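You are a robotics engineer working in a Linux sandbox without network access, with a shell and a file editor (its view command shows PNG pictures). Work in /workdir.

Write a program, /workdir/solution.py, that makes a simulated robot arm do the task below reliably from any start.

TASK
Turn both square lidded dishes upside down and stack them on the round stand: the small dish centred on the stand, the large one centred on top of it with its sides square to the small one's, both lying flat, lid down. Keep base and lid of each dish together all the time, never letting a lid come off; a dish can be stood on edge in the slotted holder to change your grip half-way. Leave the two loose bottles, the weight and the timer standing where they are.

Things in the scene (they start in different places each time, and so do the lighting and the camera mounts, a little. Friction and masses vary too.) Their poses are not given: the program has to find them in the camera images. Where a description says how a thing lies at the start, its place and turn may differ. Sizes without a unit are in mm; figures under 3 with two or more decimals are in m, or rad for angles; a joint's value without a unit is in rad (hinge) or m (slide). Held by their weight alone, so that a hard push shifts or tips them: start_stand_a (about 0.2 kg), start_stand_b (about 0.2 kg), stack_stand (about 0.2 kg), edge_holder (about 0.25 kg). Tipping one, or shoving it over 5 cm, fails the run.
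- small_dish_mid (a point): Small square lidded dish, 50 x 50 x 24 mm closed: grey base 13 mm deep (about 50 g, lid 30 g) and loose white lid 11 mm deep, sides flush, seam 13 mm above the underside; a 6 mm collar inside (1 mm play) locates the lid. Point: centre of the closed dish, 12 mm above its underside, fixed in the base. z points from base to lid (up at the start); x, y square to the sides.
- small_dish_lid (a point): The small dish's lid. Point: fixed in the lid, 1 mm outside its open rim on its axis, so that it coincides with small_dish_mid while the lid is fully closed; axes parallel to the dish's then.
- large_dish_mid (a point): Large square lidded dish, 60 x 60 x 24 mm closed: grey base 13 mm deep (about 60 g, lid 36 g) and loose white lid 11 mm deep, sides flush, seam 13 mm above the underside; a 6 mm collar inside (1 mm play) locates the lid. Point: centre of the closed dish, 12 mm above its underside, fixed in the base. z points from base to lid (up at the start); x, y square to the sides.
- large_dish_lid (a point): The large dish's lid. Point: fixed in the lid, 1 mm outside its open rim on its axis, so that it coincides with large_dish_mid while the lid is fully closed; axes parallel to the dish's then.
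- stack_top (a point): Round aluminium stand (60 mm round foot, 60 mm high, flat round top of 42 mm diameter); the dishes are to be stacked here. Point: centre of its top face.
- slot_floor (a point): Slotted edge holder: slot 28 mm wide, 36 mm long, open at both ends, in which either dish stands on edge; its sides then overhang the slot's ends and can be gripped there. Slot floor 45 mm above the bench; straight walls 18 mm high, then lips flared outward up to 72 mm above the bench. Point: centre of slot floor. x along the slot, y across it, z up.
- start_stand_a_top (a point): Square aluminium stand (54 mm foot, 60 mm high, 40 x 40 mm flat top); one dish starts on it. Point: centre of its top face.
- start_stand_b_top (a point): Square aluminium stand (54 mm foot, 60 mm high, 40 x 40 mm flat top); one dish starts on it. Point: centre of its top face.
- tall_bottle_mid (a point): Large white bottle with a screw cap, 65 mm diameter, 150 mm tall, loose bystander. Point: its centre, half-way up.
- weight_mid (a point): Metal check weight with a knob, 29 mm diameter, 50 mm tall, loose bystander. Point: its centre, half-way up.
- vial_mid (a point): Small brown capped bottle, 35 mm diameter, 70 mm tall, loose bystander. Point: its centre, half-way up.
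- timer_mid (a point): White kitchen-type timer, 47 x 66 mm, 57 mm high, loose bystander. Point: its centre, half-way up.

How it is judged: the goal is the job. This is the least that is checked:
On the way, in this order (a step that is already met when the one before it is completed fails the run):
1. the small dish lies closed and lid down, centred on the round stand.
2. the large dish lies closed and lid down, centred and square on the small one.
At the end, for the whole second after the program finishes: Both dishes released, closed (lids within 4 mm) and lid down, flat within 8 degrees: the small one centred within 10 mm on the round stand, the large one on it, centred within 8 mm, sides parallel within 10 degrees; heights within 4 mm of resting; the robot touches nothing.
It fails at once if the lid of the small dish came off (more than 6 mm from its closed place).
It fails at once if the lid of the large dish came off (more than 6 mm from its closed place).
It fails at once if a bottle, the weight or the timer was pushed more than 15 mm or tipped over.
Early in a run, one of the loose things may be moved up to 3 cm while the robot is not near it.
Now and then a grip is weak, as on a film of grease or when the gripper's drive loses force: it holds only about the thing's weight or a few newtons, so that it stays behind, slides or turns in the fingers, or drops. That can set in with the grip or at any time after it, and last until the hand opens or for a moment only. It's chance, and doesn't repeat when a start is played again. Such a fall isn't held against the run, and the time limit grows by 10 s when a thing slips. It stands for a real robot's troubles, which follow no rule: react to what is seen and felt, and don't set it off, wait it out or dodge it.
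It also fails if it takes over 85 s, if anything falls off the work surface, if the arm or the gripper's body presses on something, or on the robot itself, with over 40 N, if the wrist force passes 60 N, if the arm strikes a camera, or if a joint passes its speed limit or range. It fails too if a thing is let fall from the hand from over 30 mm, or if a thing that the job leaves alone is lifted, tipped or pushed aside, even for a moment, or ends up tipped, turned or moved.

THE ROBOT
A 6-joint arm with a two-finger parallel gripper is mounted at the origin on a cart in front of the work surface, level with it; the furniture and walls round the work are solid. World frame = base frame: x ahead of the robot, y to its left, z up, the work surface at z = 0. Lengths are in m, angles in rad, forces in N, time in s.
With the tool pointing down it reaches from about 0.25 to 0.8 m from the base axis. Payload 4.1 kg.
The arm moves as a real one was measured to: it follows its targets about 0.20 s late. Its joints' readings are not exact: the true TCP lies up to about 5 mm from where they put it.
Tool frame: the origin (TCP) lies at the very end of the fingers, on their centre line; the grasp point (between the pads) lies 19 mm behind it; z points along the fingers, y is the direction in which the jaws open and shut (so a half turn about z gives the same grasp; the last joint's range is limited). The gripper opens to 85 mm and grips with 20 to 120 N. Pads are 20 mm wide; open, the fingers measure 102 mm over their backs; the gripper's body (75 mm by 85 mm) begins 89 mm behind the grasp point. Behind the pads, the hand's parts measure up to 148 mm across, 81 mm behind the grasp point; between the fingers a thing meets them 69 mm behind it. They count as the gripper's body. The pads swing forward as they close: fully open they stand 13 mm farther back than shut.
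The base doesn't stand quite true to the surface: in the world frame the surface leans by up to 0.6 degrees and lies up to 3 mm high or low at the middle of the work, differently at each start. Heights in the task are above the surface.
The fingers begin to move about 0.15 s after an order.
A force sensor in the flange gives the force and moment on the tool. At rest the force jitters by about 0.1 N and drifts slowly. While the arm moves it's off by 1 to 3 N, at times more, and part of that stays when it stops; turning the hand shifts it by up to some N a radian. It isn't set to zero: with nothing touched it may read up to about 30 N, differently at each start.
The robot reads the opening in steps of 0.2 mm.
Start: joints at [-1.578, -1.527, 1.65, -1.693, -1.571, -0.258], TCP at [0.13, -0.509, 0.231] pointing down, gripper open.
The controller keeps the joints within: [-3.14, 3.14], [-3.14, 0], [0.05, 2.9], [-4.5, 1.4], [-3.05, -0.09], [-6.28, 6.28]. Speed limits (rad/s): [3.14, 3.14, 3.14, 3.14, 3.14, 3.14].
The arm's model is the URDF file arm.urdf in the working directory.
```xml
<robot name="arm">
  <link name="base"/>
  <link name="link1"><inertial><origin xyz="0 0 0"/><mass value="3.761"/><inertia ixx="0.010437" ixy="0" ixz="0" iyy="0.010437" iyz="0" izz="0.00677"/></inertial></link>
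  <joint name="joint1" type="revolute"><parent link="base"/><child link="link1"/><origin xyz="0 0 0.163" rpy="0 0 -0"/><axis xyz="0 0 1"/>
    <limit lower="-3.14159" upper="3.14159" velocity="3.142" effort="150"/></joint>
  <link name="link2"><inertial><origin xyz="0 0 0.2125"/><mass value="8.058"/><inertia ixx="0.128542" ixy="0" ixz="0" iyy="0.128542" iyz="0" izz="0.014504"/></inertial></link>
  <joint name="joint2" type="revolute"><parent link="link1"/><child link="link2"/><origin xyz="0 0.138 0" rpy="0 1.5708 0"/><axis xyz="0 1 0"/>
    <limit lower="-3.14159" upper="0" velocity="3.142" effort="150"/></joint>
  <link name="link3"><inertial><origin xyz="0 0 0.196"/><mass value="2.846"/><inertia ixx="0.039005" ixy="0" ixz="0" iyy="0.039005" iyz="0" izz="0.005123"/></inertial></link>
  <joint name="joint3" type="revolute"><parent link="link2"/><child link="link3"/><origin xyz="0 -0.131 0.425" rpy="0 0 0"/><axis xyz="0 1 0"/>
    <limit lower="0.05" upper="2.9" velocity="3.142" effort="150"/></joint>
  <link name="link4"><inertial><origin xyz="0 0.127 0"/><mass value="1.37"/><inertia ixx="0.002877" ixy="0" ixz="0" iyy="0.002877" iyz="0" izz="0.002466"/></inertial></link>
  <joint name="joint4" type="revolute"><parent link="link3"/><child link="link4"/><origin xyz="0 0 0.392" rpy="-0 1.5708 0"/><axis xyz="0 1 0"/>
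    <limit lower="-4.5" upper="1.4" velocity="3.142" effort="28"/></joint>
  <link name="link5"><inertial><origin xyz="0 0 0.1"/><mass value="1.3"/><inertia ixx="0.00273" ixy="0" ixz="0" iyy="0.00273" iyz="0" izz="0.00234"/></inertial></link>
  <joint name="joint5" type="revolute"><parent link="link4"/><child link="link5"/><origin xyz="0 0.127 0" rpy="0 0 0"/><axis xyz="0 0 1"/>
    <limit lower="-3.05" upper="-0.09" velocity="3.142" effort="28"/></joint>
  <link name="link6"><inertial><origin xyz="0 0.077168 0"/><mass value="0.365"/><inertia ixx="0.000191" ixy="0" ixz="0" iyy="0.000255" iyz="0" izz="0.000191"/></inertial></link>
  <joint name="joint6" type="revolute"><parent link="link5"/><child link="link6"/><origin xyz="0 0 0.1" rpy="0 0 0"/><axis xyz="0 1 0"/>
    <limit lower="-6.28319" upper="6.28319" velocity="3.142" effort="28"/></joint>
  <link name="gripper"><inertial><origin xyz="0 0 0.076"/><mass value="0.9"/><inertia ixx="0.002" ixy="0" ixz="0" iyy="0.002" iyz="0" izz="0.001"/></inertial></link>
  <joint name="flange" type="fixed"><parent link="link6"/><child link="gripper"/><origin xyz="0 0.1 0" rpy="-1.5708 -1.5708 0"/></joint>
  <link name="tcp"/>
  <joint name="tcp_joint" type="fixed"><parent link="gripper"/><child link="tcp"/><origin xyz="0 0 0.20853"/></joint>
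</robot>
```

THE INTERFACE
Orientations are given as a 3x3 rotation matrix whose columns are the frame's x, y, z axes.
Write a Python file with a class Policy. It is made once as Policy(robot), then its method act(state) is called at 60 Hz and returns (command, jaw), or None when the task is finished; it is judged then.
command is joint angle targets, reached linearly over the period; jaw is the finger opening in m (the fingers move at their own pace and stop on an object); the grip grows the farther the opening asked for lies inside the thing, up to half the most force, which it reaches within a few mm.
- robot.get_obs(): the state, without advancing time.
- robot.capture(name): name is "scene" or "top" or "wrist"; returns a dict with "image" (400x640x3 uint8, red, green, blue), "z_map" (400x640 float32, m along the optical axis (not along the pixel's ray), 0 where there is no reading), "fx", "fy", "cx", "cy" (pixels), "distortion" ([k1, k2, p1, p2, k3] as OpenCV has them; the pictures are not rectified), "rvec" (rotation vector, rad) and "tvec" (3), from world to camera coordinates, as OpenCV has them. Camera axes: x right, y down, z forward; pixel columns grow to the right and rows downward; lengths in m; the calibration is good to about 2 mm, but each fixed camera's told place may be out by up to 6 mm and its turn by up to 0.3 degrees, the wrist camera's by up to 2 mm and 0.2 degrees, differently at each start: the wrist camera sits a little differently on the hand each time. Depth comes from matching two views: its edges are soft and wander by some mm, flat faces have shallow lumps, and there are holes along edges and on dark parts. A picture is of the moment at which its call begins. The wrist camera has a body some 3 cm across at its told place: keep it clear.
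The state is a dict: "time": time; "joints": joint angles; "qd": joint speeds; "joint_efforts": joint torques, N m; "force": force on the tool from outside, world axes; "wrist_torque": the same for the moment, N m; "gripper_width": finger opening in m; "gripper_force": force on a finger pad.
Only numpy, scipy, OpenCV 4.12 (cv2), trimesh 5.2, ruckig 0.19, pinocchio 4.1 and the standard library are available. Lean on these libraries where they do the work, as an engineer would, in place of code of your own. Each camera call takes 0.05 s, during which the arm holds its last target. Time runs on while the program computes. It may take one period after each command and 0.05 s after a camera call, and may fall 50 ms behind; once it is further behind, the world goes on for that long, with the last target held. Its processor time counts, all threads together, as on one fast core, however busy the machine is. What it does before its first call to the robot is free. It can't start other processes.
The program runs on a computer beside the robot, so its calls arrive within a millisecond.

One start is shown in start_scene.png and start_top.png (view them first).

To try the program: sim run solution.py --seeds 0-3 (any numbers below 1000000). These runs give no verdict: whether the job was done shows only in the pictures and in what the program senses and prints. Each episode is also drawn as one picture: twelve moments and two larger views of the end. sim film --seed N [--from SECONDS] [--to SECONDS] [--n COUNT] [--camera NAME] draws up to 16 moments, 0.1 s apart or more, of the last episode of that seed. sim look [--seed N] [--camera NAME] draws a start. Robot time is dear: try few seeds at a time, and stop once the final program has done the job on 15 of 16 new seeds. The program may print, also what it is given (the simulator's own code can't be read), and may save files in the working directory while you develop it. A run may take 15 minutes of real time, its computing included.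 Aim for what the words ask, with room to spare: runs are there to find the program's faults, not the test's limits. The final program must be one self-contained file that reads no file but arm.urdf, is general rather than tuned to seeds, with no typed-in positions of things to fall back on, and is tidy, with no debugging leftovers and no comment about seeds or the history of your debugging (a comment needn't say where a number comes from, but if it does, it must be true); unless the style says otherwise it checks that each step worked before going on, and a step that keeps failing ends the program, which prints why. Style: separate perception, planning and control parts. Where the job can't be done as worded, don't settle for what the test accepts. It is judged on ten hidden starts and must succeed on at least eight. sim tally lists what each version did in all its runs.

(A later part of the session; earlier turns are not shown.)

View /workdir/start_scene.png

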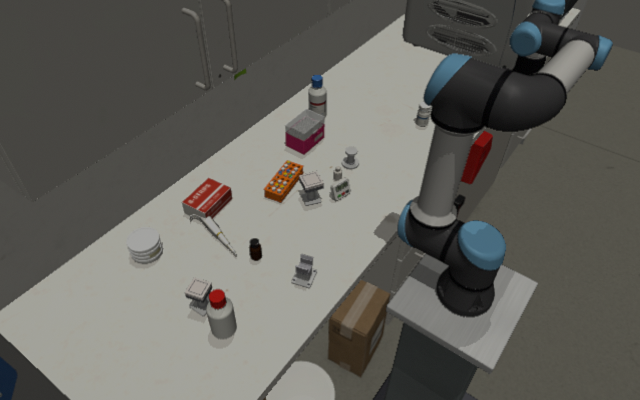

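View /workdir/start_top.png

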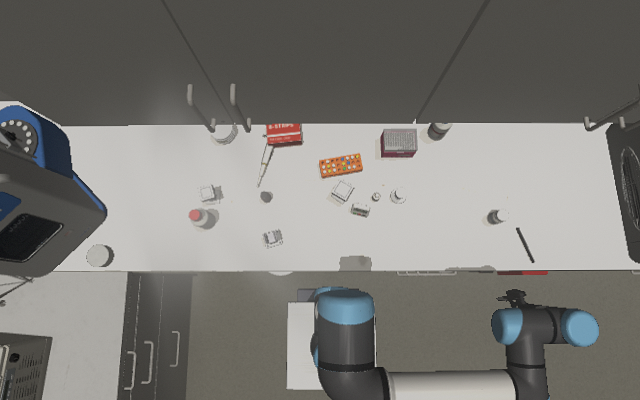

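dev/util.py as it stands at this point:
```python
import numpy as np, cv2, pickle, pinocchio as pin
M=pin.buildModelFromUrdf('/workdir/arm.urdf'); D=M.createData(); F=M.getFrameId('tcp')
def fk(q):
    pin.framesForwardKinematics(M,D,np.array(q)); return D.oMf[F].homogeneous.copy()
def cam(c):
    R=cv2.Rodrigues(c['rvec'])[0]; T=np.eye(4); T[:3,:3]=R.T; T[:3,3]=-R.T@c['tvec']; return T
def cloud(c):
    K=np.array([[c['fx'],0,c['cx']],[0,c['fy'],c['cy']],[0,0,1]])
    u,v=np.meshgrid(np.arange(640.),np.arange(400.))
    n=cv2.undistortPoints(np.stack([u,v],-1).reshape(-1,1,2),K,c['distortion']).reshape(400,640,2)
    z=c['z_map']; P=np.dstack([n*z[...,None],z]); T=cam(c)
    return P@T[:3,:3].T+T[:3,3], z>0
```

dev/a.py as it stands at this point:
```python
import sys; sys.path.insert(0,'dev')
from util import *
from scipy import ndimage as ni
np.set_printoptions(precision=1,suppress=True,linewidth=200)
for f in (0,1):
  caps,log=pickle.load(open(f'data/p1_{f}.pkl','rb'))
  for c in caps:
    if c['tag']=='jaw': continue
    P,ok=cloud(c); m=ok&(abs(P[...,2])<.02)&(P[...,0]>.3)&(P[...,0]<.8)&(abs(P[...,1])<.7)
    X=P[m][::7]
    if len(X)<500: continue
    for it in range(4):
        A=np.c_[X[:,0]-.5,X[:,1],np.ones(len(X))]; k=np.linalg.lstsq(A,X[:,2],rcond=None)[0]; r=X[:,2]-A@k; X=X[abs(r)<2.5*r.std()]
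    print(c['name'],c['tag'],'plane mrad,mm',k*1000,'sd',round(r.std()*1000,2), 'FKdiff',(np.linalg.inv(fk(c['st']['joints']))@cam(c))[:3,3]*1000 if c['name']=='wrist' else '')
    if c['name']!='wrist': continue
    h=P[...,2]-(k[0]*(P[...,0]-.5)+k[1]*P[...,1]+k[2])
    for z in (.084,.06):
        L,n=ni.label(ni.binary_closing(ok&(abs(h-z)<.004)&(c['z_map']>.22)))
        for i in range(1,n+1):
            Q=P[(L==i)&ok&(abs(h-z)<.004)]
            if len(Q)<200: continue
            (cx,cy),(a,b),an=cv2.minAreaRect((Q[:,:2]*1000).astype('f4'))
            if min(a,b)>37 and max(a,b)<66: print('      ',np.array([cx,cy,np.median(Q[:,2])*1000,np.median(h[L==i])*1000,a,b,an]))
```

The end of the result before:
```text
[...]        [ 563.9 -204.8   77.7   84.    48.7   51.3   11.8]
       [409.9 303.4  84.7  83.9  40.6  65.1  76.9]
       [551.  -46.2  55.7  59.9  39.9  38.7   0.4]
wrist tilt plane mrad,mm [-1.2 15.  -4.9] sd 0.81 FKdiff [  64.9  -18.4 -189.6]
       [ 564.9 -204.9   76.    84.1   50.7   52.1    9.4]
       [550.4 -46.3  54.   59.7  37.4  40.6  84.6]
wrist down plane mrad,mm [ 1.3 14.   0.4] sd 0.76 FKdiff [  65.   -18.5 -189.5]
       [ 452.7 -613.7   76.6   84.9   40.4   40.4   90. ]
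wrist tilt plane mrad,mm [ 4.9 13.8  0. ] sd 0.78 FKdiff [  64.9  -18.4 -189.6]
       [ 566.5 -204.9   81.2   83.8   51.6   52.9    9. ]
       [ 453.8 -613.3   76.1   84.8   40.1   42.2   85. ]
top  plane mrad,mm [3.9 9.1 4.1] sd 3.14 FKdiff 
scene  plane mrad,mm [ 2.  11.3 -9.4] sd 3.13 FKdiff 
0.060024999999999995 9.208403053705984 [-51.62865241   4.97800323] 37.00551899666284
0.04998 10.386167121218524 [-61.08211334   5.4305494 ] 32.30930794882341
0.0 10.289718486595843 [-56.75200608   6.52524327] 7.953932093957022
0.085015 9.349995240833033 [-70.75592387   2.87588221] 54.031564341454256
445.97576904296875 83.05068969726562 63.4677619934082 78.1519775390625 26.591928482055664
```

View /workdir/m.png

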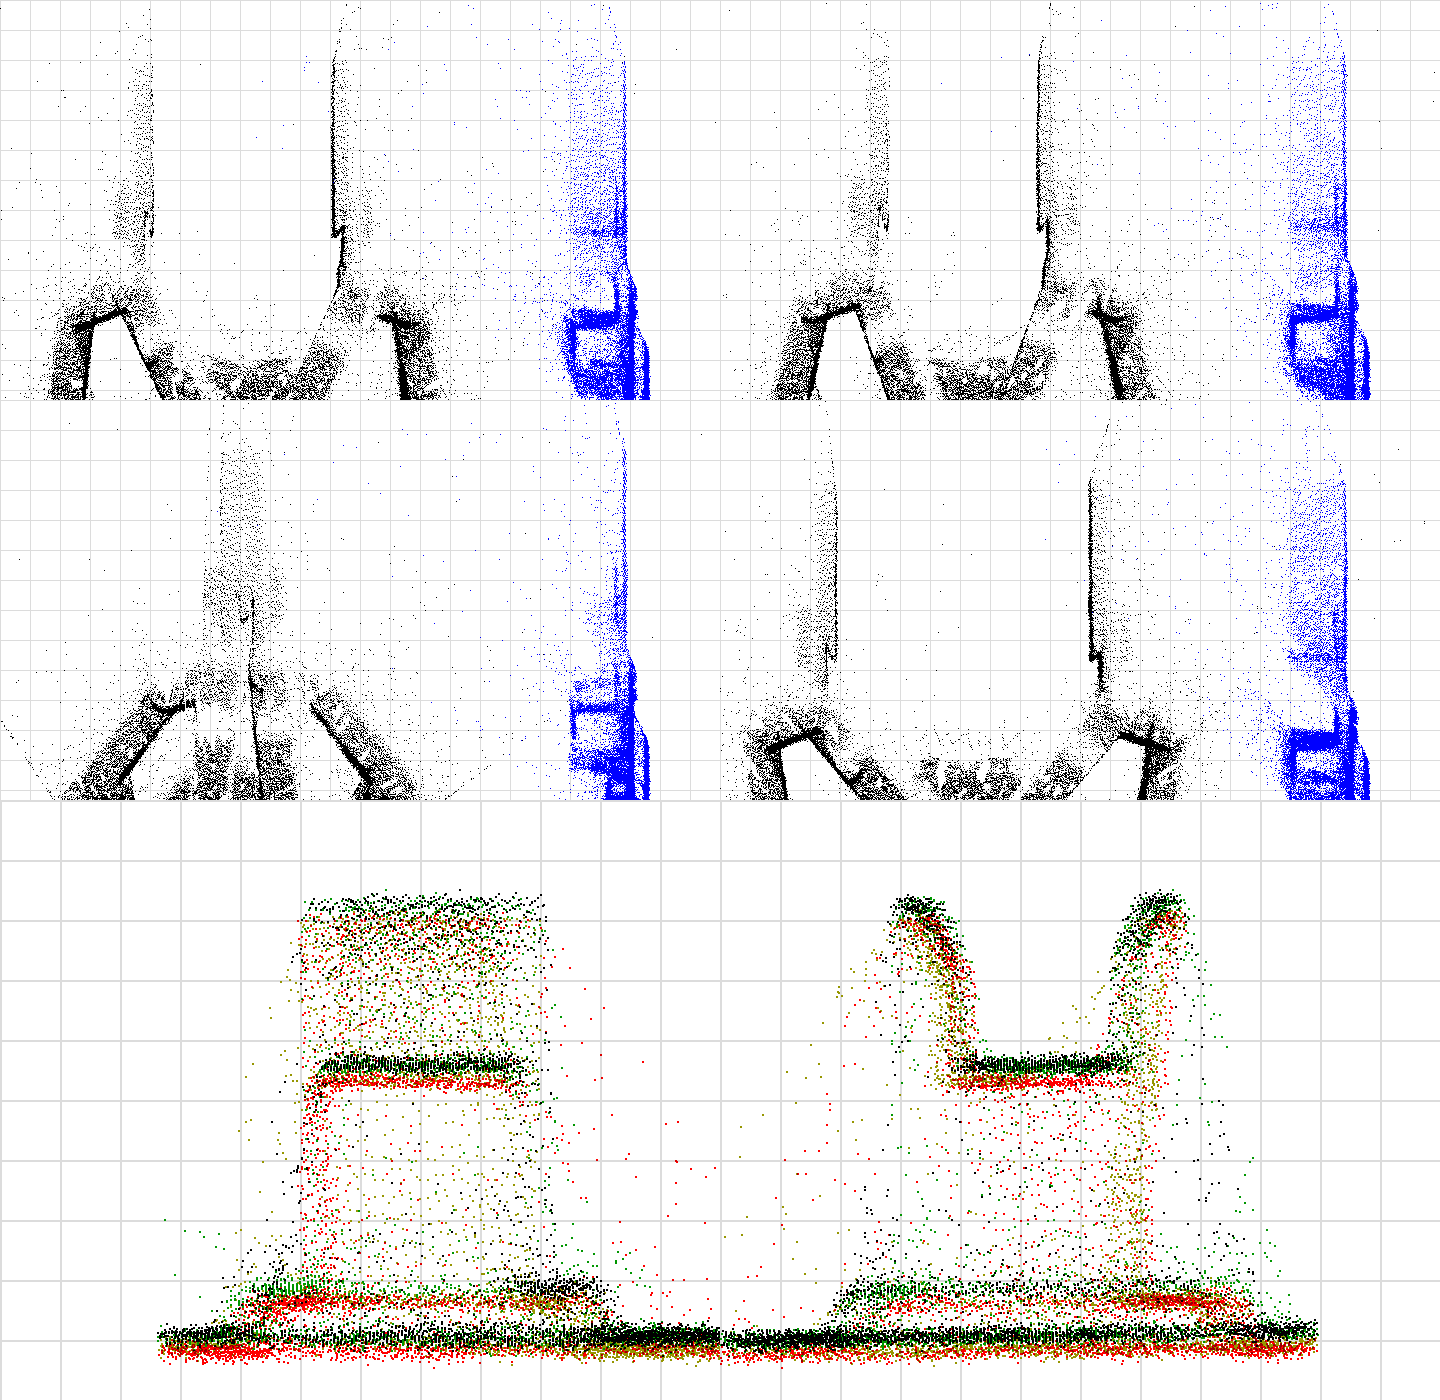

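```bash
cd /workdir; mkdir -p src; cat > src/0_head.py <<'E'
"""Turn two lidded dishes over and stack them on the round stand.

Each dish is gripped on two sides, across the seam, with the hand slanted.  A quarter
turn about the jaw axis stands it on edge in the holder; the open hand swings to the
opposite slant, grips again, and a second quarter turn lays it lid down on the stack.
The joint readings are some mm out, so the wrist camera measures the dish and its
destination from close by before every grip and every release.

Parts: geometry, perception, planning, control, and the task that ties them together.
Units are m, rad, s and N.  Poses of things are 4x4 matrices.  A hand pose is
(x, y, z, yaw, slant) of the TCP: the jaw axis is always level, and the wrist camera
is on the upper side of the hand when the slant is positive.
"""
import itertools
import os
from dataclasses import dataclass

import cv2
import numpy as np
import pinocchio as pin
import ruckig
from scipy.interpolate import BSpline
from scipy.optimize import least_squares
from scipy.spatial.distance import cdist
from scipy.spatial.transform import Rotation

cv2.setNumThreads(1)

PERIOD = 1 / 60
QUARTER = np.pi / 2
UP = np.array([0.0, 0.0, 1.0])

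DISH_SIDES = {"small": 0.050, "large": 0.060}
DISH_THICKNESS = 0.024
STAND_HEIGHT = 0.060
STAND_RADIUS = 0.021
SLOT_HEIGHT = 0.045
HOLDER_HEIGHT = 0.072
JAW_MAX = 0.085
PAD_HALF_WIDTH = 0.010


class StepFailed(Exception):
    """A step did not work and cannot be put right."""


# ======================================================================================
# Geometry
# ======================================================================================

def make_pose(position, rotation=None):
    pose = np.eye(4)
    pose[:3, 3] = position
    if rotation is not None:
        pose[:3, :3] = rotation
    return pose


def about(axis, angle):
    return Rotation.from_euler(axis, angle).as_matrix()


def apply(pose, points):
    return points @ pose[:3, :3].T + pose[:3, 3]


def relative_to(pose, points):
    return (points - pose[:3, 3]) @ pose[:3, :3]


def wrap(angle, period=2 * np.pi):
    return (angle + period / 2) % period - period / 2


def heading(vector):
    return np.arctan2(vector[1], vector[0])


def hand_frames(hands):
    """TCP frames (..., 4, 4) of hand poses (..., 5)."""
    hands = np.asarray(hands)
    cy, sy = np.cos(hands[..., 3]), np.sin(hands[..., 3])
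    ct, st = np.cos(hands[..., 4]), np.sin(hands[..., 4])
    frames = np.zeros(hands.shape[:-1] + (4, 4))
    frames[..., :3, 0] = np.stack([ct * cy, ct * sy, st], -1)
    frames[..., :3, 1] = np.stack([sy, -cy, 0 * cy], -1)
    frames[..., :3, 2] = np.stack([st * cy, st * sy, -ct], -1)
    frames[..., :3, 3] = hands[..., :3]
    frames[..., 3, 3] = 1
    return frames


def raised(hand, height):
    return hand + [0, 0, height, 0, 0]


def pad_setback(opening):
    """How far behind the TCP the finger tips stand; they swing on a parallel linkage."""
    return 0.0572 - np.sqrt(0.0575 ** 2 - (opening / 2 - 0.0055) ** 2)


E
cat > src/2_perc.py <<'E'
# ======================================================================================
# Perception
# ======================================================================================

def box_distance(*excess):
    """Signed distance to a box, from how far a point is beyond each pair of its faces."""
    outside = np.sqrt(sum(np.maximum(e, 0) ** 2 for e in excess))
    return outside + np.minimum(np.maximum.reduce(excess), 0)


class DishShape:
    """A closed dish.  Origin at its centre, z from base to lid."""

    def __init__(self, side):
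        self.side = side
        self.half = np.array([side, side, DISH_THICKNESS]) / 2
        self.reach = np.linalg.norm(self.half)
        self.face_height, self.face_area = STAND_HEIGHT + DISH_THICKNESS, side ** 2
        self.face_offset, self.turns = DISH_THICKNESS / 2, (0,)

    def distance(self, p):
        return box_distance(*(np.abs(p[..., i]) - self.half[i] for i in range(3)))


class StandShape:
    """Top plate and stem of the round stand.  Origin at the centre of the top face."""
    reach, face_offset, turns = 0.035, 0.0, (0,)
    face_height, face_area = STAND_HEIGHT, np.pi * STAND_RADIUS ** 2
    PLATE, STEM_RADIUS = 0.006, 0.011

    def distance(self, p):
        r, z = np.hypot(p[..., 0], p[..., 1]), p[..., 2]
        plate = box_distance(r - STAND_RADIUS, np.abs(z + self.PLATE / 2) - self.PLATE / 2)
        return np.minimum(plate, box_distance(r - self.STEM_RADIUS, np.abs(z + 0.03) - 0.028))


class HolderShape:
    """Block, walls and lips of the holder.  Origin on the slot floor, x along the slot."""
    reach, face_offset, turns = 0.041, 0.0, (0, QUARTER)
    face_height, face_area = SLOT_HEIGHT, 0.028 * 0.036
    WALL, LIP_Y, LIP_Z, LIP_R = 0.006, 0.0215, 0.024, 0.003

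    def distance(self, p):
        y, z = np.abs(p[..., 1]), p[..., 2]
        mid = 0.014 + self.WALL / 2
        block = box_distance(y - 0.014 - self.WALL, np.abs(z + 0.02) - 0.02)
        wall = box_distance(np.abs(y - mid) - self.WALL / 2, np.abs(z) - 0.018)
        dy, dz = self.LIP_Y - mid, self.LIP_Z - 0.018
        along = np.clip(((y - mid) * dy + (z - 0.018) * dz) / (dy * dy + dz * dz), 0, 1)
        lip = np.hypot(y - mid - along * dy, z - 0.018 - along * dz) - self.LIP_R
        return box_distance(np.minimum.reduce([block, wall, lip]), np.abs(p[..., 0]) - 0.018)


@dataclass
class Plane:
    """The bench top: z = a x + b y + c."""
    coefficients: np.ndarray

    @classmethod
    def fit(cls, points):
        points = points[(points[:, 0] > 0.25) & (np.abs(points[:, 1]) < 0.8)
                        & (np.abs(points[:, 2]) < 0.025)]
        if len(points) < 100:
            return cls(np.zeros(3))
        design = np.c_[points[:, :2], np.ones(len(points))]
        keep = np.ones(len(points), bool)
        for _ in range(4):
            coefficients = np.linalg.lstsq(design[keep], points[keep, 2], rcond=None)[0]
            error = np.abs(design @ coefficients - points[:, 2])
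            keep = error <= 3 * np.median(error)
        return cls(coefficients)

    def height_of(self, points):
        a, b, c = self.coefficients
        return points[..., 2] - a * points[..., 0] - b * points[..., 1] - c

    def upright(self, yaw):
        """Orientation of a thing that stands on the bench."""
        a, b, _ = self.coefficients
        return Rotation.from_rotvec([b, -a, 0]).as_matrix() @ about("z", yaw)


class View:
    """One picture, with its depth turned into world points."""
    _rays = {}

    def __init__(self, shot, tcp, opening):
        self.image, self.tcp, self.opening = shot["image"], tcp, opening
        self.matrix = np.array([[shot["fx"], 0, shot["cx"]], [0, shot["fy"], shot["cy"]], [0, 0, 1]])
        self.distortion = np.asarray(shot["distortion"], float)
        rotation = cv2.Rodrigues(np.asarray(shot["rvec"], float))[0].T
        self.pose = make_pose(-rotation @ shot["tvec"], rotation)
        self.origin = self.pose[:3, 3]
        self.depth = cv2.medianBlur(shot["z_map"], 3)
        self.rays = self._camera_rays() @ rotation.T.astype(np.float32)
        self.points = self.origin.astype(np.float32) + self.rays * self.depth[..., None]
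        window = np.ones((3, 3), np.uint8)
        nearest = cv2.erode(self.depth, window)
        self.solid = (nearest > 0) & (cv2.dilate(self.depth, window) - nearest < 0.035 * self.depth)
        self.bench = Plane.fit(self.points[::7, ::7][self.solid[::7, ::7]].astype(float))

    def _camera_rays(self):
        key = self.matrix.tobytes() + self.distortion.tobytes()
        if key not in self._rays:
            rows, columns = np.indices(self.depth.shape, dtype=np.float32)
            flat = cv2.undistortPoints(np.dstack([columns, rows]).reshape(-1, 1, 2), self.matrix,
                                       self.distortion).reshape(*rows.shape, 2)
            self._rays[key] = np.dstack([flat, np.ones_like(rows)])
        return self._rays[key]

    def project(self, points):
        """Row, column and depth of world points, and whether each is in the picture."""
        local = relative_to(self.pose, points)
        flat = local[:, :2] / np.maximum(local[:, 2:], 1e-3)
        square = (flat ** 2).sum(1, keepdims=True)
        flat = flat * (1 + self.distortion[0] * square + self.distortion[1] * square ** 2)
        columns, rows = np.rint(flat * self.matrix.diagonal()[:2] + self.matrix[:2, 2]).astype(int).T
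        height, width = self.depth.shape
        inside = ((local[:, 2] > 0.03) & (square[:, 0] < 3) & (rows >= 0) & (rows < height)
                  & (columns >= 0) & (columns < width))
        return np.clip(rows, 0, height - 1), np.clip(columns, 0, width - 1), local[:, 2], inside

    def window(self, centre, radius):
        """The part of the picture that holds a ball."""
        (row,), (column,), (depth,), _ = self.project(centre[None])
        size = int(1.25 * radius * self.matrix[0, 0] / max(depth, 0.08)) + 4
        return np.s_[max(row - size, 0):row + size, max(column - size, 0):column + size]

    def on_fingers(self, points):
        x, y, z = np.moveaxis(relative_to(self.tcp, points), -1, 0)
        beside = np.abs(np.abs(y) - self.opening / 2 - 0.006) < 0.009
        return (z < -0.075) & (np.abs(x) < 0.03) | beside & (np.abs(x) < 0.014) & (z < 0.004)

    def outline(self, window):
        """Rays that graze an edge in front of something farther off, and the edge's depth."""
        depth, rays = self.depth[window], self.rays[window]
        known = (depth > 0).astype(np.float32)
        filler = cv2.blur(depth, (3, 3)) / np.maximum(cv2.blur(known, (3, 3)), 1e-6)
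        depth = np.where(depth > 0, depth, filler)
        kernel = np.ones((5, 5), np.uint8)
        near, far = cv2.erode(depth, kernel), cv2.dilate(depth, kernel)
        found_rays, found_depths = [], []
        for a, b in ((np.s_[:-1], np.s_[1:]), (np.s_[:, :-1], np.s_[:, 1:])):
            jump, middle = far[a] - near[a], (far[a] + near[a]) / 2
            before, after = depth[a] - middle, depth[b] - middle
            edge = ((near[a] > 0) & (jump > 0.012) & (before * after < 0)
                    & (np.abs(after - before) > 0.3 * jump))
            share = (before[edge] / (before[edge] - after[edge]))[:, None]
            found_rays.append(rays[a][edge] * (1 - share) + rays[b][edge] * share)
            found_depths.append(near[a][edge])
        return np.concatenate(found_rays), np.concatenate(found_depths)


def thinned(rows, most):
    return rows[np.linspace(0, len(rows) - 1, most).astype(int)] if len(rows) > most else rows


# How far a fit may stray from its guess: shifts along and turns about the thing's own axes.
STANDING = (0.02, 0.02, 0.02, 0.002, 0.002, 0.3)
LOOSE = (0.02, 0.02, 0.02, 0.3, 0.3, 0.3)


@dataclass
class Fit:
    pose: np.ndarray
    agreement: float    # share of the shape's unhidden pixels that have the expected depth
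    seen: float         # share of the shape's pixels that are not hidden

    @property
    def good(self):
        return self.agreement > 0.75 and self.seen > 0.3


def fit_shape(view, shape, guess, freedom, gates=(0.010, 0.004)):
    """Refine a pose so that the shape meets the measured surface and outline."""
    window = view.window(guess[:3, 3], shape.reach + gates[0])
    surface = view.points[window][view.solid[window]].astype(float)
    surface = surface[(view.bench.height_of(surface) > 0.003) & ~view.on_fingers(surface)]
    rays, depths = view.outline(window)
    edges = view.origin + rays * depths[:, None]
    clear = ~view.on_fingers(edges)
    grazing = edges[clear, None] + rays[clear, None] * np.linspace(-0.006, 0.018, 13)[:, None]
    edges = edges[clear]

    def moved(x):
        return guess @ make_pose(x[:3], cv2.Rodrigues(x[3:])[0])

    def residuals(scaled, points, lines):
        pose = moved(scaled * freedom)
        return np.r_[shape.distance(relative_to(pose, points)) / 0.0015,
                     shape.distance(relative_to(pose, lines)).min(1) / 0.001, scaled]

    scaled = np.zeros(6)
    for gate in gates:
        pose = moved(scaled * freedom)
        points = thinned(surface[np.abs(shape.distance(relative_to(pose, surface))) < gate], 350)
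        lines = thinned(grazing[np.abs(shape.distance(relative_to(pose, edges))) < gate], 110)
        if len(points) < 30:
            return Fit(pose, 0.0, 0.0)
        scaled = least_squares(residuals, scaled, args=(points, lines), loss="soft_l1", f_scale=0.7,
                               x_scale="jac", ftol=2e-3, max_nfev=8).x
    return judge_pose(view, shape, moved(scaled * freedom))


def judge_pose(view, shape, pose):
    """Compare the depth that a shape would give at this pose with the depth measured."""
    window = view.window(pose[:3, 3], shape.reach)
    usable = view.solid[window]
    rays = thinned(view.rays[window][usable], 1500) @ pose[:3, :3]
    measured = thinned(view.depth[window][usable], 1500)
    origin = relative_to(pose, view.origin)
    lengths = np.linalg.norm(rays, axis=1)
    expected = (np.linalg.norm(origin) - 2 * shape.reach) / lengths
    for _ in range(16):
        gap = shape.distance(origin + rays * expected[:, None])
        expected += np.minimum(gap, 0.03) / lengths
    hit = gap < 0.0004
    agrees = hit & (np.abs(shape.distance(origin + rays * measured[:, None])) < 0.002)
    unhidden = agrees | hit & (measured > expected - 0.012)
    return Fit(pose, agrees.sum() / max(unhidden.sum(), 1), unhidden.sum() / max(hit.sum(), 1))


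def level_faces(view, height, area):
    """Level patches of about the given height and area: (centre, yaw, share of that area)."""
    mask = view.solid & (np.abs(view.bench.height_of(view.points) - height) < 0.003)
    mask = cv2.morphologyEx(mask.astype(np.uint8), cv2.MORPH_OPEN, np.ones((5, 5), np.uint8))
    count, labels, stats, _ = cv2.connectedComponentsWithStats(mask)
    for label in range(1, count):
        left, top, width, rows, pixels = stats[label]
        if pixels < 60:
            continue
        box = np.s_[top:top + rows, left:left + width]
        points = view.points[box][labels[box] == label]
        hull = cv2.convexHull(np.ascontiguousarray(points[:, :2]) * 1000)
        share = cv2.contourArea(hull) / 1e6 / area
        if 0.3 < share < 1.15:
            centre, _, degrees = cv2.minAreaRect(hull)
            yield np.r_[np.array(centre) / 1000, np.median(points[:, 2])], np.radians(degrees), share


def detect(view, shape, near=None):
    """Fits of an upright shape at every patch in the view that could be its top face."""
    for centre, yaw, share in level_faces(view, shape.face_height, shape.face_area):
        if share < shape.least_share or near is not None and np.linalg.norm(centre - near) > 0.06:
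            continue
        for turn in shape.turns:
            guess = make_pose(centre - shape.face_offset * UP, view.bench.upright(yaw + turn))
            if judge_pose(view, shape, guess).agreement > 0.45:
                yield fit_shape(view, shape, guess, STANDING)


E
sed -i 's/self.face_offset, self.turns = DISH_THICKNESS \/ 2, (0,)/self.face_offset, self.turns, self.least_share = DISH_THICKNESS \/ 2, (0,), 0.7/; s/reach, face_offset, turns = 0.035, 0.0, (0,)/reach, face_offset, turns, least_share = 0.035, 0.0, (0,), 0.6/; s/reach, face_offset, turns = 0.041, 0.0, (0, QUARTER)/reach, face_offset, turns, least_share = 0.041, 0.0, (0, QUARTER), 0.3/' src/2_perc.py
cat src/*.py > solution.py
cat > dev/a.py <<'E'
import sys,time; sys.path[:0]=['dev','.']
from util import fk,pickle
from solution import *
np.set_printoptions(precision=1,suppress=True,linewidth=200)
sh=dict(small=DishShape(.05),large=DishShape(.06),stand=StandShape(),holder=HolderShape())
for f in (0,1):
  caps,log=pickle.load(open(f'data/p1_{f}.pkl','rb')); rows=[]
  for i,c in enumerate(caps):
    if c['name']!='wrist' or c['tag']=='jaw': continue
    t=time.time(); v=View(c,fk(c['st']['joints']),.085); t1=time.time()
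    for n,s in sh.items():
        for F in detect(v,s): rows.append(f"{n} {i:2d} {c['tag']:6s} {F.pose[:3,3]*1000} h {v.bench.height_of(F.pose[:3,3])*1000:.1f} yaw {np.degrees(heading(F.pose[:3,0]))%(180 if n=='holder' else 90):.1f} ag {F.agreement:.2f} seen {F.seen:.2f}")
    print(round(t1-t,3),round(time.time()-t1,3),end='; ')
  print(); print('\n'.join(sorted(rows)))
E
OMP_NUM_THREADS=1 python3 dev/a.py
```

```text
0.037 0.024; 0.007 0.037; 0.006 0.107; 0.005 0.027; 0.005 0.017; 0.004 0.027; 0.006 0.08; 0.005 0.006; 0.005 0.079; 0.006 0.106; 0.004 0.033; 0.005 0.066; 0.005 0.037; 0.004 0.034; 0.005 0.02; 0.004 0.048; 
holder  5 survey [456.   77.9  45.9] h 45.3 yaw 105.0 ag 0.70 seen 0.91
holder  5 survey [457.4  81.9  45.7] h 45.0 yaw 15.3 ag 1.00 seen 1.00
holder 11 down   [456.2  78.2  45.6] h 45.4 yaw 107.1 ag 0.60 seen 0.91
holder 11 down   [457.7  80.2  45.3] h 45.1 yaw 15.3 ag 0.91 seen 1.00
holder 13 down   [458.6  81.7  45.9] h 45.0 yaw 16.4 ag 1.00 seen 1.00
holder 13 down   [459.3  81.2  46. ] h 45.1 yaw 106.0 ag 0.70 seen 0.91
holder 14 tilt   [458.7  82.4  43. ] h 44.8 yaw 17.1 ag 0.94 seen 1.00
holder 14 tilt   [460.1  83.5  43.2] h 44.9 yaw 104.2 ag 0.63 seen 0.96
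holder 16 tilt   [460.4  82.9  47.8] h 45.1 yaw 17.6 ag 0.87 seen 1.00
large  2        [ 488.7 -147.6   77.5] h 72.0 yaw 82.7 ag 1.00 seen 1.00
large  3 survey [ 485.5 -149.5   72.7] h 72.0 yaw 82.5 ag 1.00 seen 1.00
large  5 survey [ 485.2 -151.2   69. ] h 72.0 yaw 83.0 ag 1.00 seen 1.00
large 13 down   [ 484.7 -151.6   69.4] h 72.1 yaw 83.1 ag 1.00 seen 1.00
large 14 tilt   [ 486.6 -151.3   67.1] h 72.1 yaw 82.5 ag 1.00 seen 1.00
large 15 down   [ 485.4 -150.9   71.7] h 72.0 yaw 82.3 ag 1.00 seen 1.00
large 16 tilt   [ 486.7 -151.1   71.2] h 72.0 yaw 82.7 ag 1.00 seen 1.00
large 17 down   [ 485.6 -150.4   74.1] h 72.0 yaw 81.9 ag 1.00 seen 1.00
large 18 tilt   [ 485.5 -150.6   72.9] h 72.1 yaw 83.2 ag 1.00 seen 1.00
large 20 tilt   [ 485.7 -151.    74.8] h 72.0 yaw 82.7 ag 0.99 seen 1.00
small  3 survey [ 557.3 -366.5   68.8] h 71.9 yaw 24.6 ag 1.00 seen 1.00
small  5 survey [ 556.5 -367.1   65.2] h 72.0 yaw 23.8 ag 1.00 seen 0.95
small 14 tilt   [ 558.4 -366.7   63.6] h 71.9 yaw 24.0 ag 0.99 seen 1.00
small 15 down   [ 556.3 -367.1   67.7] h 72.0 yaw 23.9 ag 1.00 seen 1.00
small 16 tilt   [ 558.3 -367.    68.1] h 72.1 yaw 24.4 ag 1.00 seen 1.00
small 17 down   [ 556.4 -366.9   70.2] h 72.0 yaw 24.5 ag 1.00 seen 1.00
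small 18 tilt   [ 556.9 -366.8   69.7] h 72.1 yaw 24.2 ag 1.00 seen 1.00
small 19 down   [ 557.3 -366.7   72.8] h 72.0 yaw 24.3 ag 1.00 seen 1.00
small 20 tilt   [ 481.4 -155.6   74.7] h 71.9 yaw 82.6 ag 0.99 seen 1.00
small 20 tilt   [ 556.6 -367.3   72.1] h 72.0 yaw 23.4 ag 1.00 seen 1.00
stand  5 survey [423.4 407.8  65.9] h 60.1 yaw 0.8 ag 0.98 seen 1.00
stand  7 survey [422.5 406.4  61.8] h 60.0 yaw 0.1 ag 1.00 seen 1.00
stand  9 down   [423.4 405.9  62.2] h 59.9 yaw 0.1 ag 1.00 seen 1.00
stand 10 tilt   [422.9 404.9  59.5] h 60.0 yaw 89.0 ag 0.97 seen 1.00
stand 11 down   [423.6 406.2  64.4] h 60.0 yaw 1.4 ag 0.97 seen 1.00
stand 13 down   [423.6 406.9  65.9] h 60.0 yaw 88.8 ag 0.99 seen 1.00
stand 14 tilt   [422.2 407.5  62.6] h 60.0 yaw 1.5 ag 0.91 seen 1.00
0.007 0.023; 0.005 0.04; 0.006 0.116; 0.005 0.08; 0.007 0.07; 0.006 0.072; 0.007 0.088; 0.005 0.133; 0.007 0.058; 0.005 0.112; 0.007 0.048; 0.005 0.066; 0.006 0.006; 0.004 0.022; 
holder  5 survey [461.2 230.6  43.1] h 45.0 yaw 25.2 ag 0.90 seen 1.00
holder  5 survey [462.2 231.5  43.5] h 45.4 yaw 118.2 ag 0.56 seen 0.96
holder  7 survey [459.8 228.2  41.4] h 45.2 yaw 26.8 ag 0.97 seen 1.00
holder  7 survey [461.1 227.7  41.4] h 45.2 yaw 118.1 ag 0.57 seen 0.93
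holder  9 down   [460.  226.8  42.2] h 45.2 yaw 113.9 ag 0.57 seen 0.92
holder  9 down   [460.3 227.5  42.1] h 45.1 yaw 25.2 ag 1.00 seen 1.00
holder 10 tilt   [462.5 225.   40.1] h 45.6 yaw 103.8 ag 0.55 seen 0.95
holder 11 down   [460.9 228.3  42.5] h 45.0 yaw 25.9 ag 1.00 seen 1.00
holder 11 down   [462.4 228.8  42.5] h 45.0 yaw 119.5 ag 0.69 seen 0.95
holder 12 tilt   [460.6 227.1  39.4] h 45.0 yaw 26.1 ag 0.95 seen 1.00
holder 12 tilt   [462.4 228.2  39.7] h 45.3 yaw 115.5 ag 0.62 seen 0.96
holder 14 tilt   [461.7 229.7  41.8] h 45.0 yaw 25.8 ag 0.96 seen 1.00
holder 14 tilt   [462.9 230.9  42.2] h 45.5 yaw 116.6 ag 0.60 seen 0.97
holder 16 tilt   [462.4 231.1  43.5] h 45.0 yaw 26.3 ag 0.86 seen 1.00
large  5 survey [413.5 315.3  71.4] h 72.0 yaw 73.2 ag 1.00 seen 1.00
large  7 survey [412.5 312.7  69.2] h 72.1 yaw 73.7 ag 1.00 seen 1.00
large  9 down   [412.6 312.6  70.1] h 72.1 yaw 73.4 ag 1.00 seen 1.00
large 10 tilt   [413.6 311.5  67. ] h 71.9 yaw 73.5 ag 1.00 seen 1.00
large 11 down   [412.4 313.5  70.8] h 72.1 yaw 72.7 ag 1.00 seen 1.00
large 12 tilt   [413.3 313.2  67.2] h 72.0 yaw 73.8 ag 1.00 seen 0.85
large 13 down   [413.4 315.1  72.3] h 72.1 yaw 73.7 ag 1.00 seen 1.00
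large 14 tilt   [413.5 315.3  70.2] h 72.1 yaw 73.7 ag 1.00 seen 1.00
small  3 survey [ 566.4 -204.    66.9] h 72.0 yaw 10.4 ag 1.00 seen 1.00
small  5 survey [ 564.6 -205.3   64. ] h 72.0 yaw 10.6 ag 1.00 seen 1.00
small 12 tilt   [ 564.2 -207.1   63.3] h 72.0 yaw 10.0 ag 0.99 seen 1.00
small 12 tilt   [412.4 313.7  67.3] h 72.1 yaw 75.0 ag 0.97 seen 0.79
small 13 down   [ 563.4 -205.6   65.3] h 72.0 yaw 10.3 ag 1.00 seen 1.00
small 14 tilt   [ 565.1 -205.    62.5] h 71.9 yaw 10.5 ag 1.00 seen 1.00
small 15 down   [ 563.8 -205.1   65.7] h 72.1 yaw 11.1 ag 1.00 seen 1.00
small 15 down   [417.  308.9  72.9] h 72.0 yaw 73.4 ag 1.00 seen 1.00
small 16 tilt   [ 565.5 -204.9   64.1] h 72.2 yaw 10.2 ag 1.00 seen 1.00
small 18 tilt   [ 567.4 -205.    69.4] h 71.8 yaw 9.8 ag 0.99 seen 0.99
stand  2        [539.3 -54.5  60.3] h 59.7 yaw 56.2 ag 0.89 seen 1.00
stand  3 survey [551.3 -46.7  57.3] h 60.0 yaw 80.7 ag 0.94 seen 1.00
stand  5 survey [549.3 -46.3  54.1] h 60.0 yaw 81.2 ag 0.98 seen 1.00
stand  7 survey [548.6 -48.2  53.6] h 59.9 yaw 89.1 ag 0.96 seen 1.00
stand 10 tilt   [548.9 -48.7  53.1] h 60.0 yaw 28.1 ag 0.90 seen 1.00
stand 11 down   [548.7 -47.4  54.6] h 60.1 yaw 3.5 ag 0.95 seen 1.00
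stand 12 tilt   [548.8 -47.8  52.4] h 60.1 yaw 5.1 ag 0.91 seen 1.00
stand 13 down   [549.7 -46.8  55.1] h 59.9 yaw 2.7 ag 1.00 seen 1.00
stand 14 tilt   [549.5 -45.5  52.8] h 60.0 yaw 77.6 ag 0.97 seen 1.00
stand 15 down   [550.2 -46.5  55.7] h 60.0 yaw 89.8 ag 1.00 seen 1.00
stand 16 tilt   [550.5 -45.9  54.1] h 59.8 yaw 0.3 ag 0.96 seen 1.00
```

```bash
cd /workdir; cat > dev/a.py <<'E'
import sys,time; sys.path[:0]=['dev','.']
from util import fk,pickle
from solution import *
np.set_printoptions(precision=1,suppress=True,linewidth=200)
sh=dict(small=DishShape(.05),large=DishShape(.06),stand=StandShape(),holder=HolderShape())
ims={k:np.full((700,800,3),255,'u1') for k in ('holder','stand','d0','d1','d2','d3')}
for im in ims.values(): im[::80]=220; im[:,::80]=220
def scat(im,a,b,col,oy=320):
    x=(400+a*8000).astype(int); y=(oy-b*8000).astype(int); m=(x>=0)&(x<800)&(y>=0)&(y<700); im[y[m],x[m]]=col
bias={k:[] for k in sh}
for f in (0,1):
  caps,log=pickle.load(open(f'data/p1_{f}.pkl','rb')); rows=[]
  for i,c in enumerate(caps):
    if c['name']!='wrist': continue
    v=View(c,fk(c['st']['joints']),.085)
    if c['tag']=='jaw' or i==2:
        w=c['st']['gripper_width']; X=relative_to(v.tcp,v.points[v.solid&(v.depth<.2)]); X=X[(X[:,2]>-.06)&(X[:,2]<-.025)]
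        a=X[(abs(X[:,0])<.005)&(abs(X[:,1]-w/2)<.004)]; b=X[(abs(abs(X[:,1])-w/2-.003)<.003)&(X[:,0]>.005)]
        print(w,len(a),np.median(a[:,1]-w/2)*1000,len(b),np.percentile(b[:,0],[50,75,90])*1000); continue
    for n,s in sh.items():
        for F in detect(v,s):
            if F.agreement<.85: continue
            X=relative_to(F.pose,v.points[v.solid]); X=X[np.linalg.norm(X,axis=1)<.1]
            r,d=v.outline(v.window(F.pose[:3,3],s.reach+.01)); G=v.origin+r[:,None]*(d[:,None]+np.linspace(-.006,.018,25))[...,None]
            e=s.distance(relative_to(F.pose,G)).min(1); e=e[abs(e)<.004]; bias[n].append((np.median(e)*1000,e.std()*1000))
            if n=='holder':
                X=X[abs(X[:,0])<.012]; scat(ims[n],X[:,1],X[:,2],0)
            elif n=='stand': scat(ims[n],np.hypot(X[:,0],X[:,1]),X[:,2],0,100)
            else:
                X=X[abs(X[:,2]+.066)<.003]
                k=f'd{2*f+(n=="large")}'
                a=round((heading(F.pose[:3,0])%QUARTER-heading(F.pose[:3,0]))/QUARTER)*QUARTER; X=X@about('z',a)
                scat(ims[k],X[:,0],X[:,1],0)
for k in bias: print(k,np.mean(bias[k],0).round(2)*10)
g=np.mgrid[-.04:.04:.0001,-.06:.04:.0001].reshape(2,-1).T
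X=np.c_[0*g[:,0],g]
for n,oy in(('holder',320),('stand',100)):
    ims[n]=cv2.erode(ims[n],np.ones((2,2))); m=abs(sh[n].distance(X))<.0001; scat(ims[n],X[m,1],X[m,2],(0,0,255),oy)
L=list(ims.values()); L[2:]=[cv2.resize(cv2.erode(x,np.ones((3,3))),(400,350)) for x in L[2:]]
cv2.imwrite('m.png',np.vstack([np.hstack(L[:2]),np.hstack(L[2:])]))
E
OMP_NUM_THREADS=1 python3 dev/a.py
```

View /workdir/m.png

```text
0.085505 255 1.0667111381726726 481 [8.3 8.5 8.8]
0.060024999999999995 313 1.0161819988433913 454 [8.2 8.3 8.5]
0.04998 206 0.9523387360324681 423 [8.2 8.4 8.5]
0.0 8 3.787796410914913 445 [8.2 8.5 8.7]
0.085015 286 1.0033374587291761 453 [8.4 8.5 8.7]
0.085505 289 0.889886265358679 435 [7.8 8.1 8.2]
0.060024999999999995 312 0.697937686948244 501 [7.9 8.1 8.3]
0.04998 225 0.6583230807763358 470 [7.8 8.  8.1]
0.0 24 3.394972759886545 501 [7.7 7.9 8. ]
0.085015 337 0.8282502853976594 471 [7.9 8.1 8.3]
small [5.2 7. ]
large [2.  5.6]
stand [1.5 6.5]
holder [-3.9  9.5]
```

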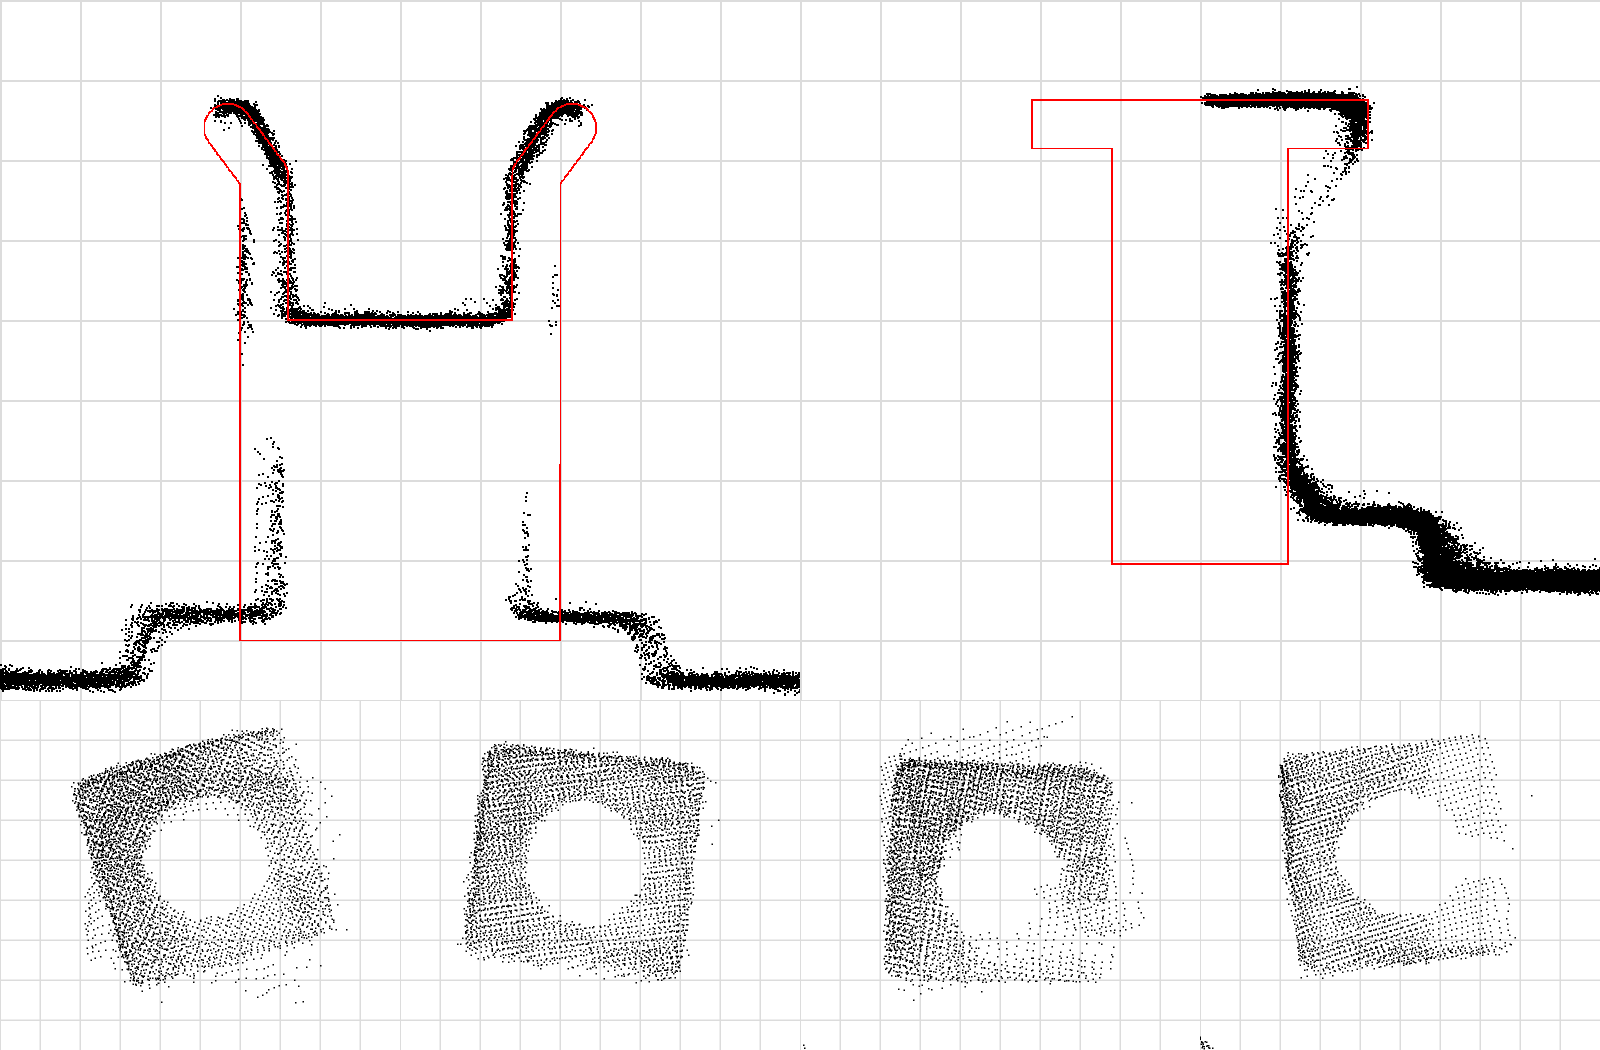

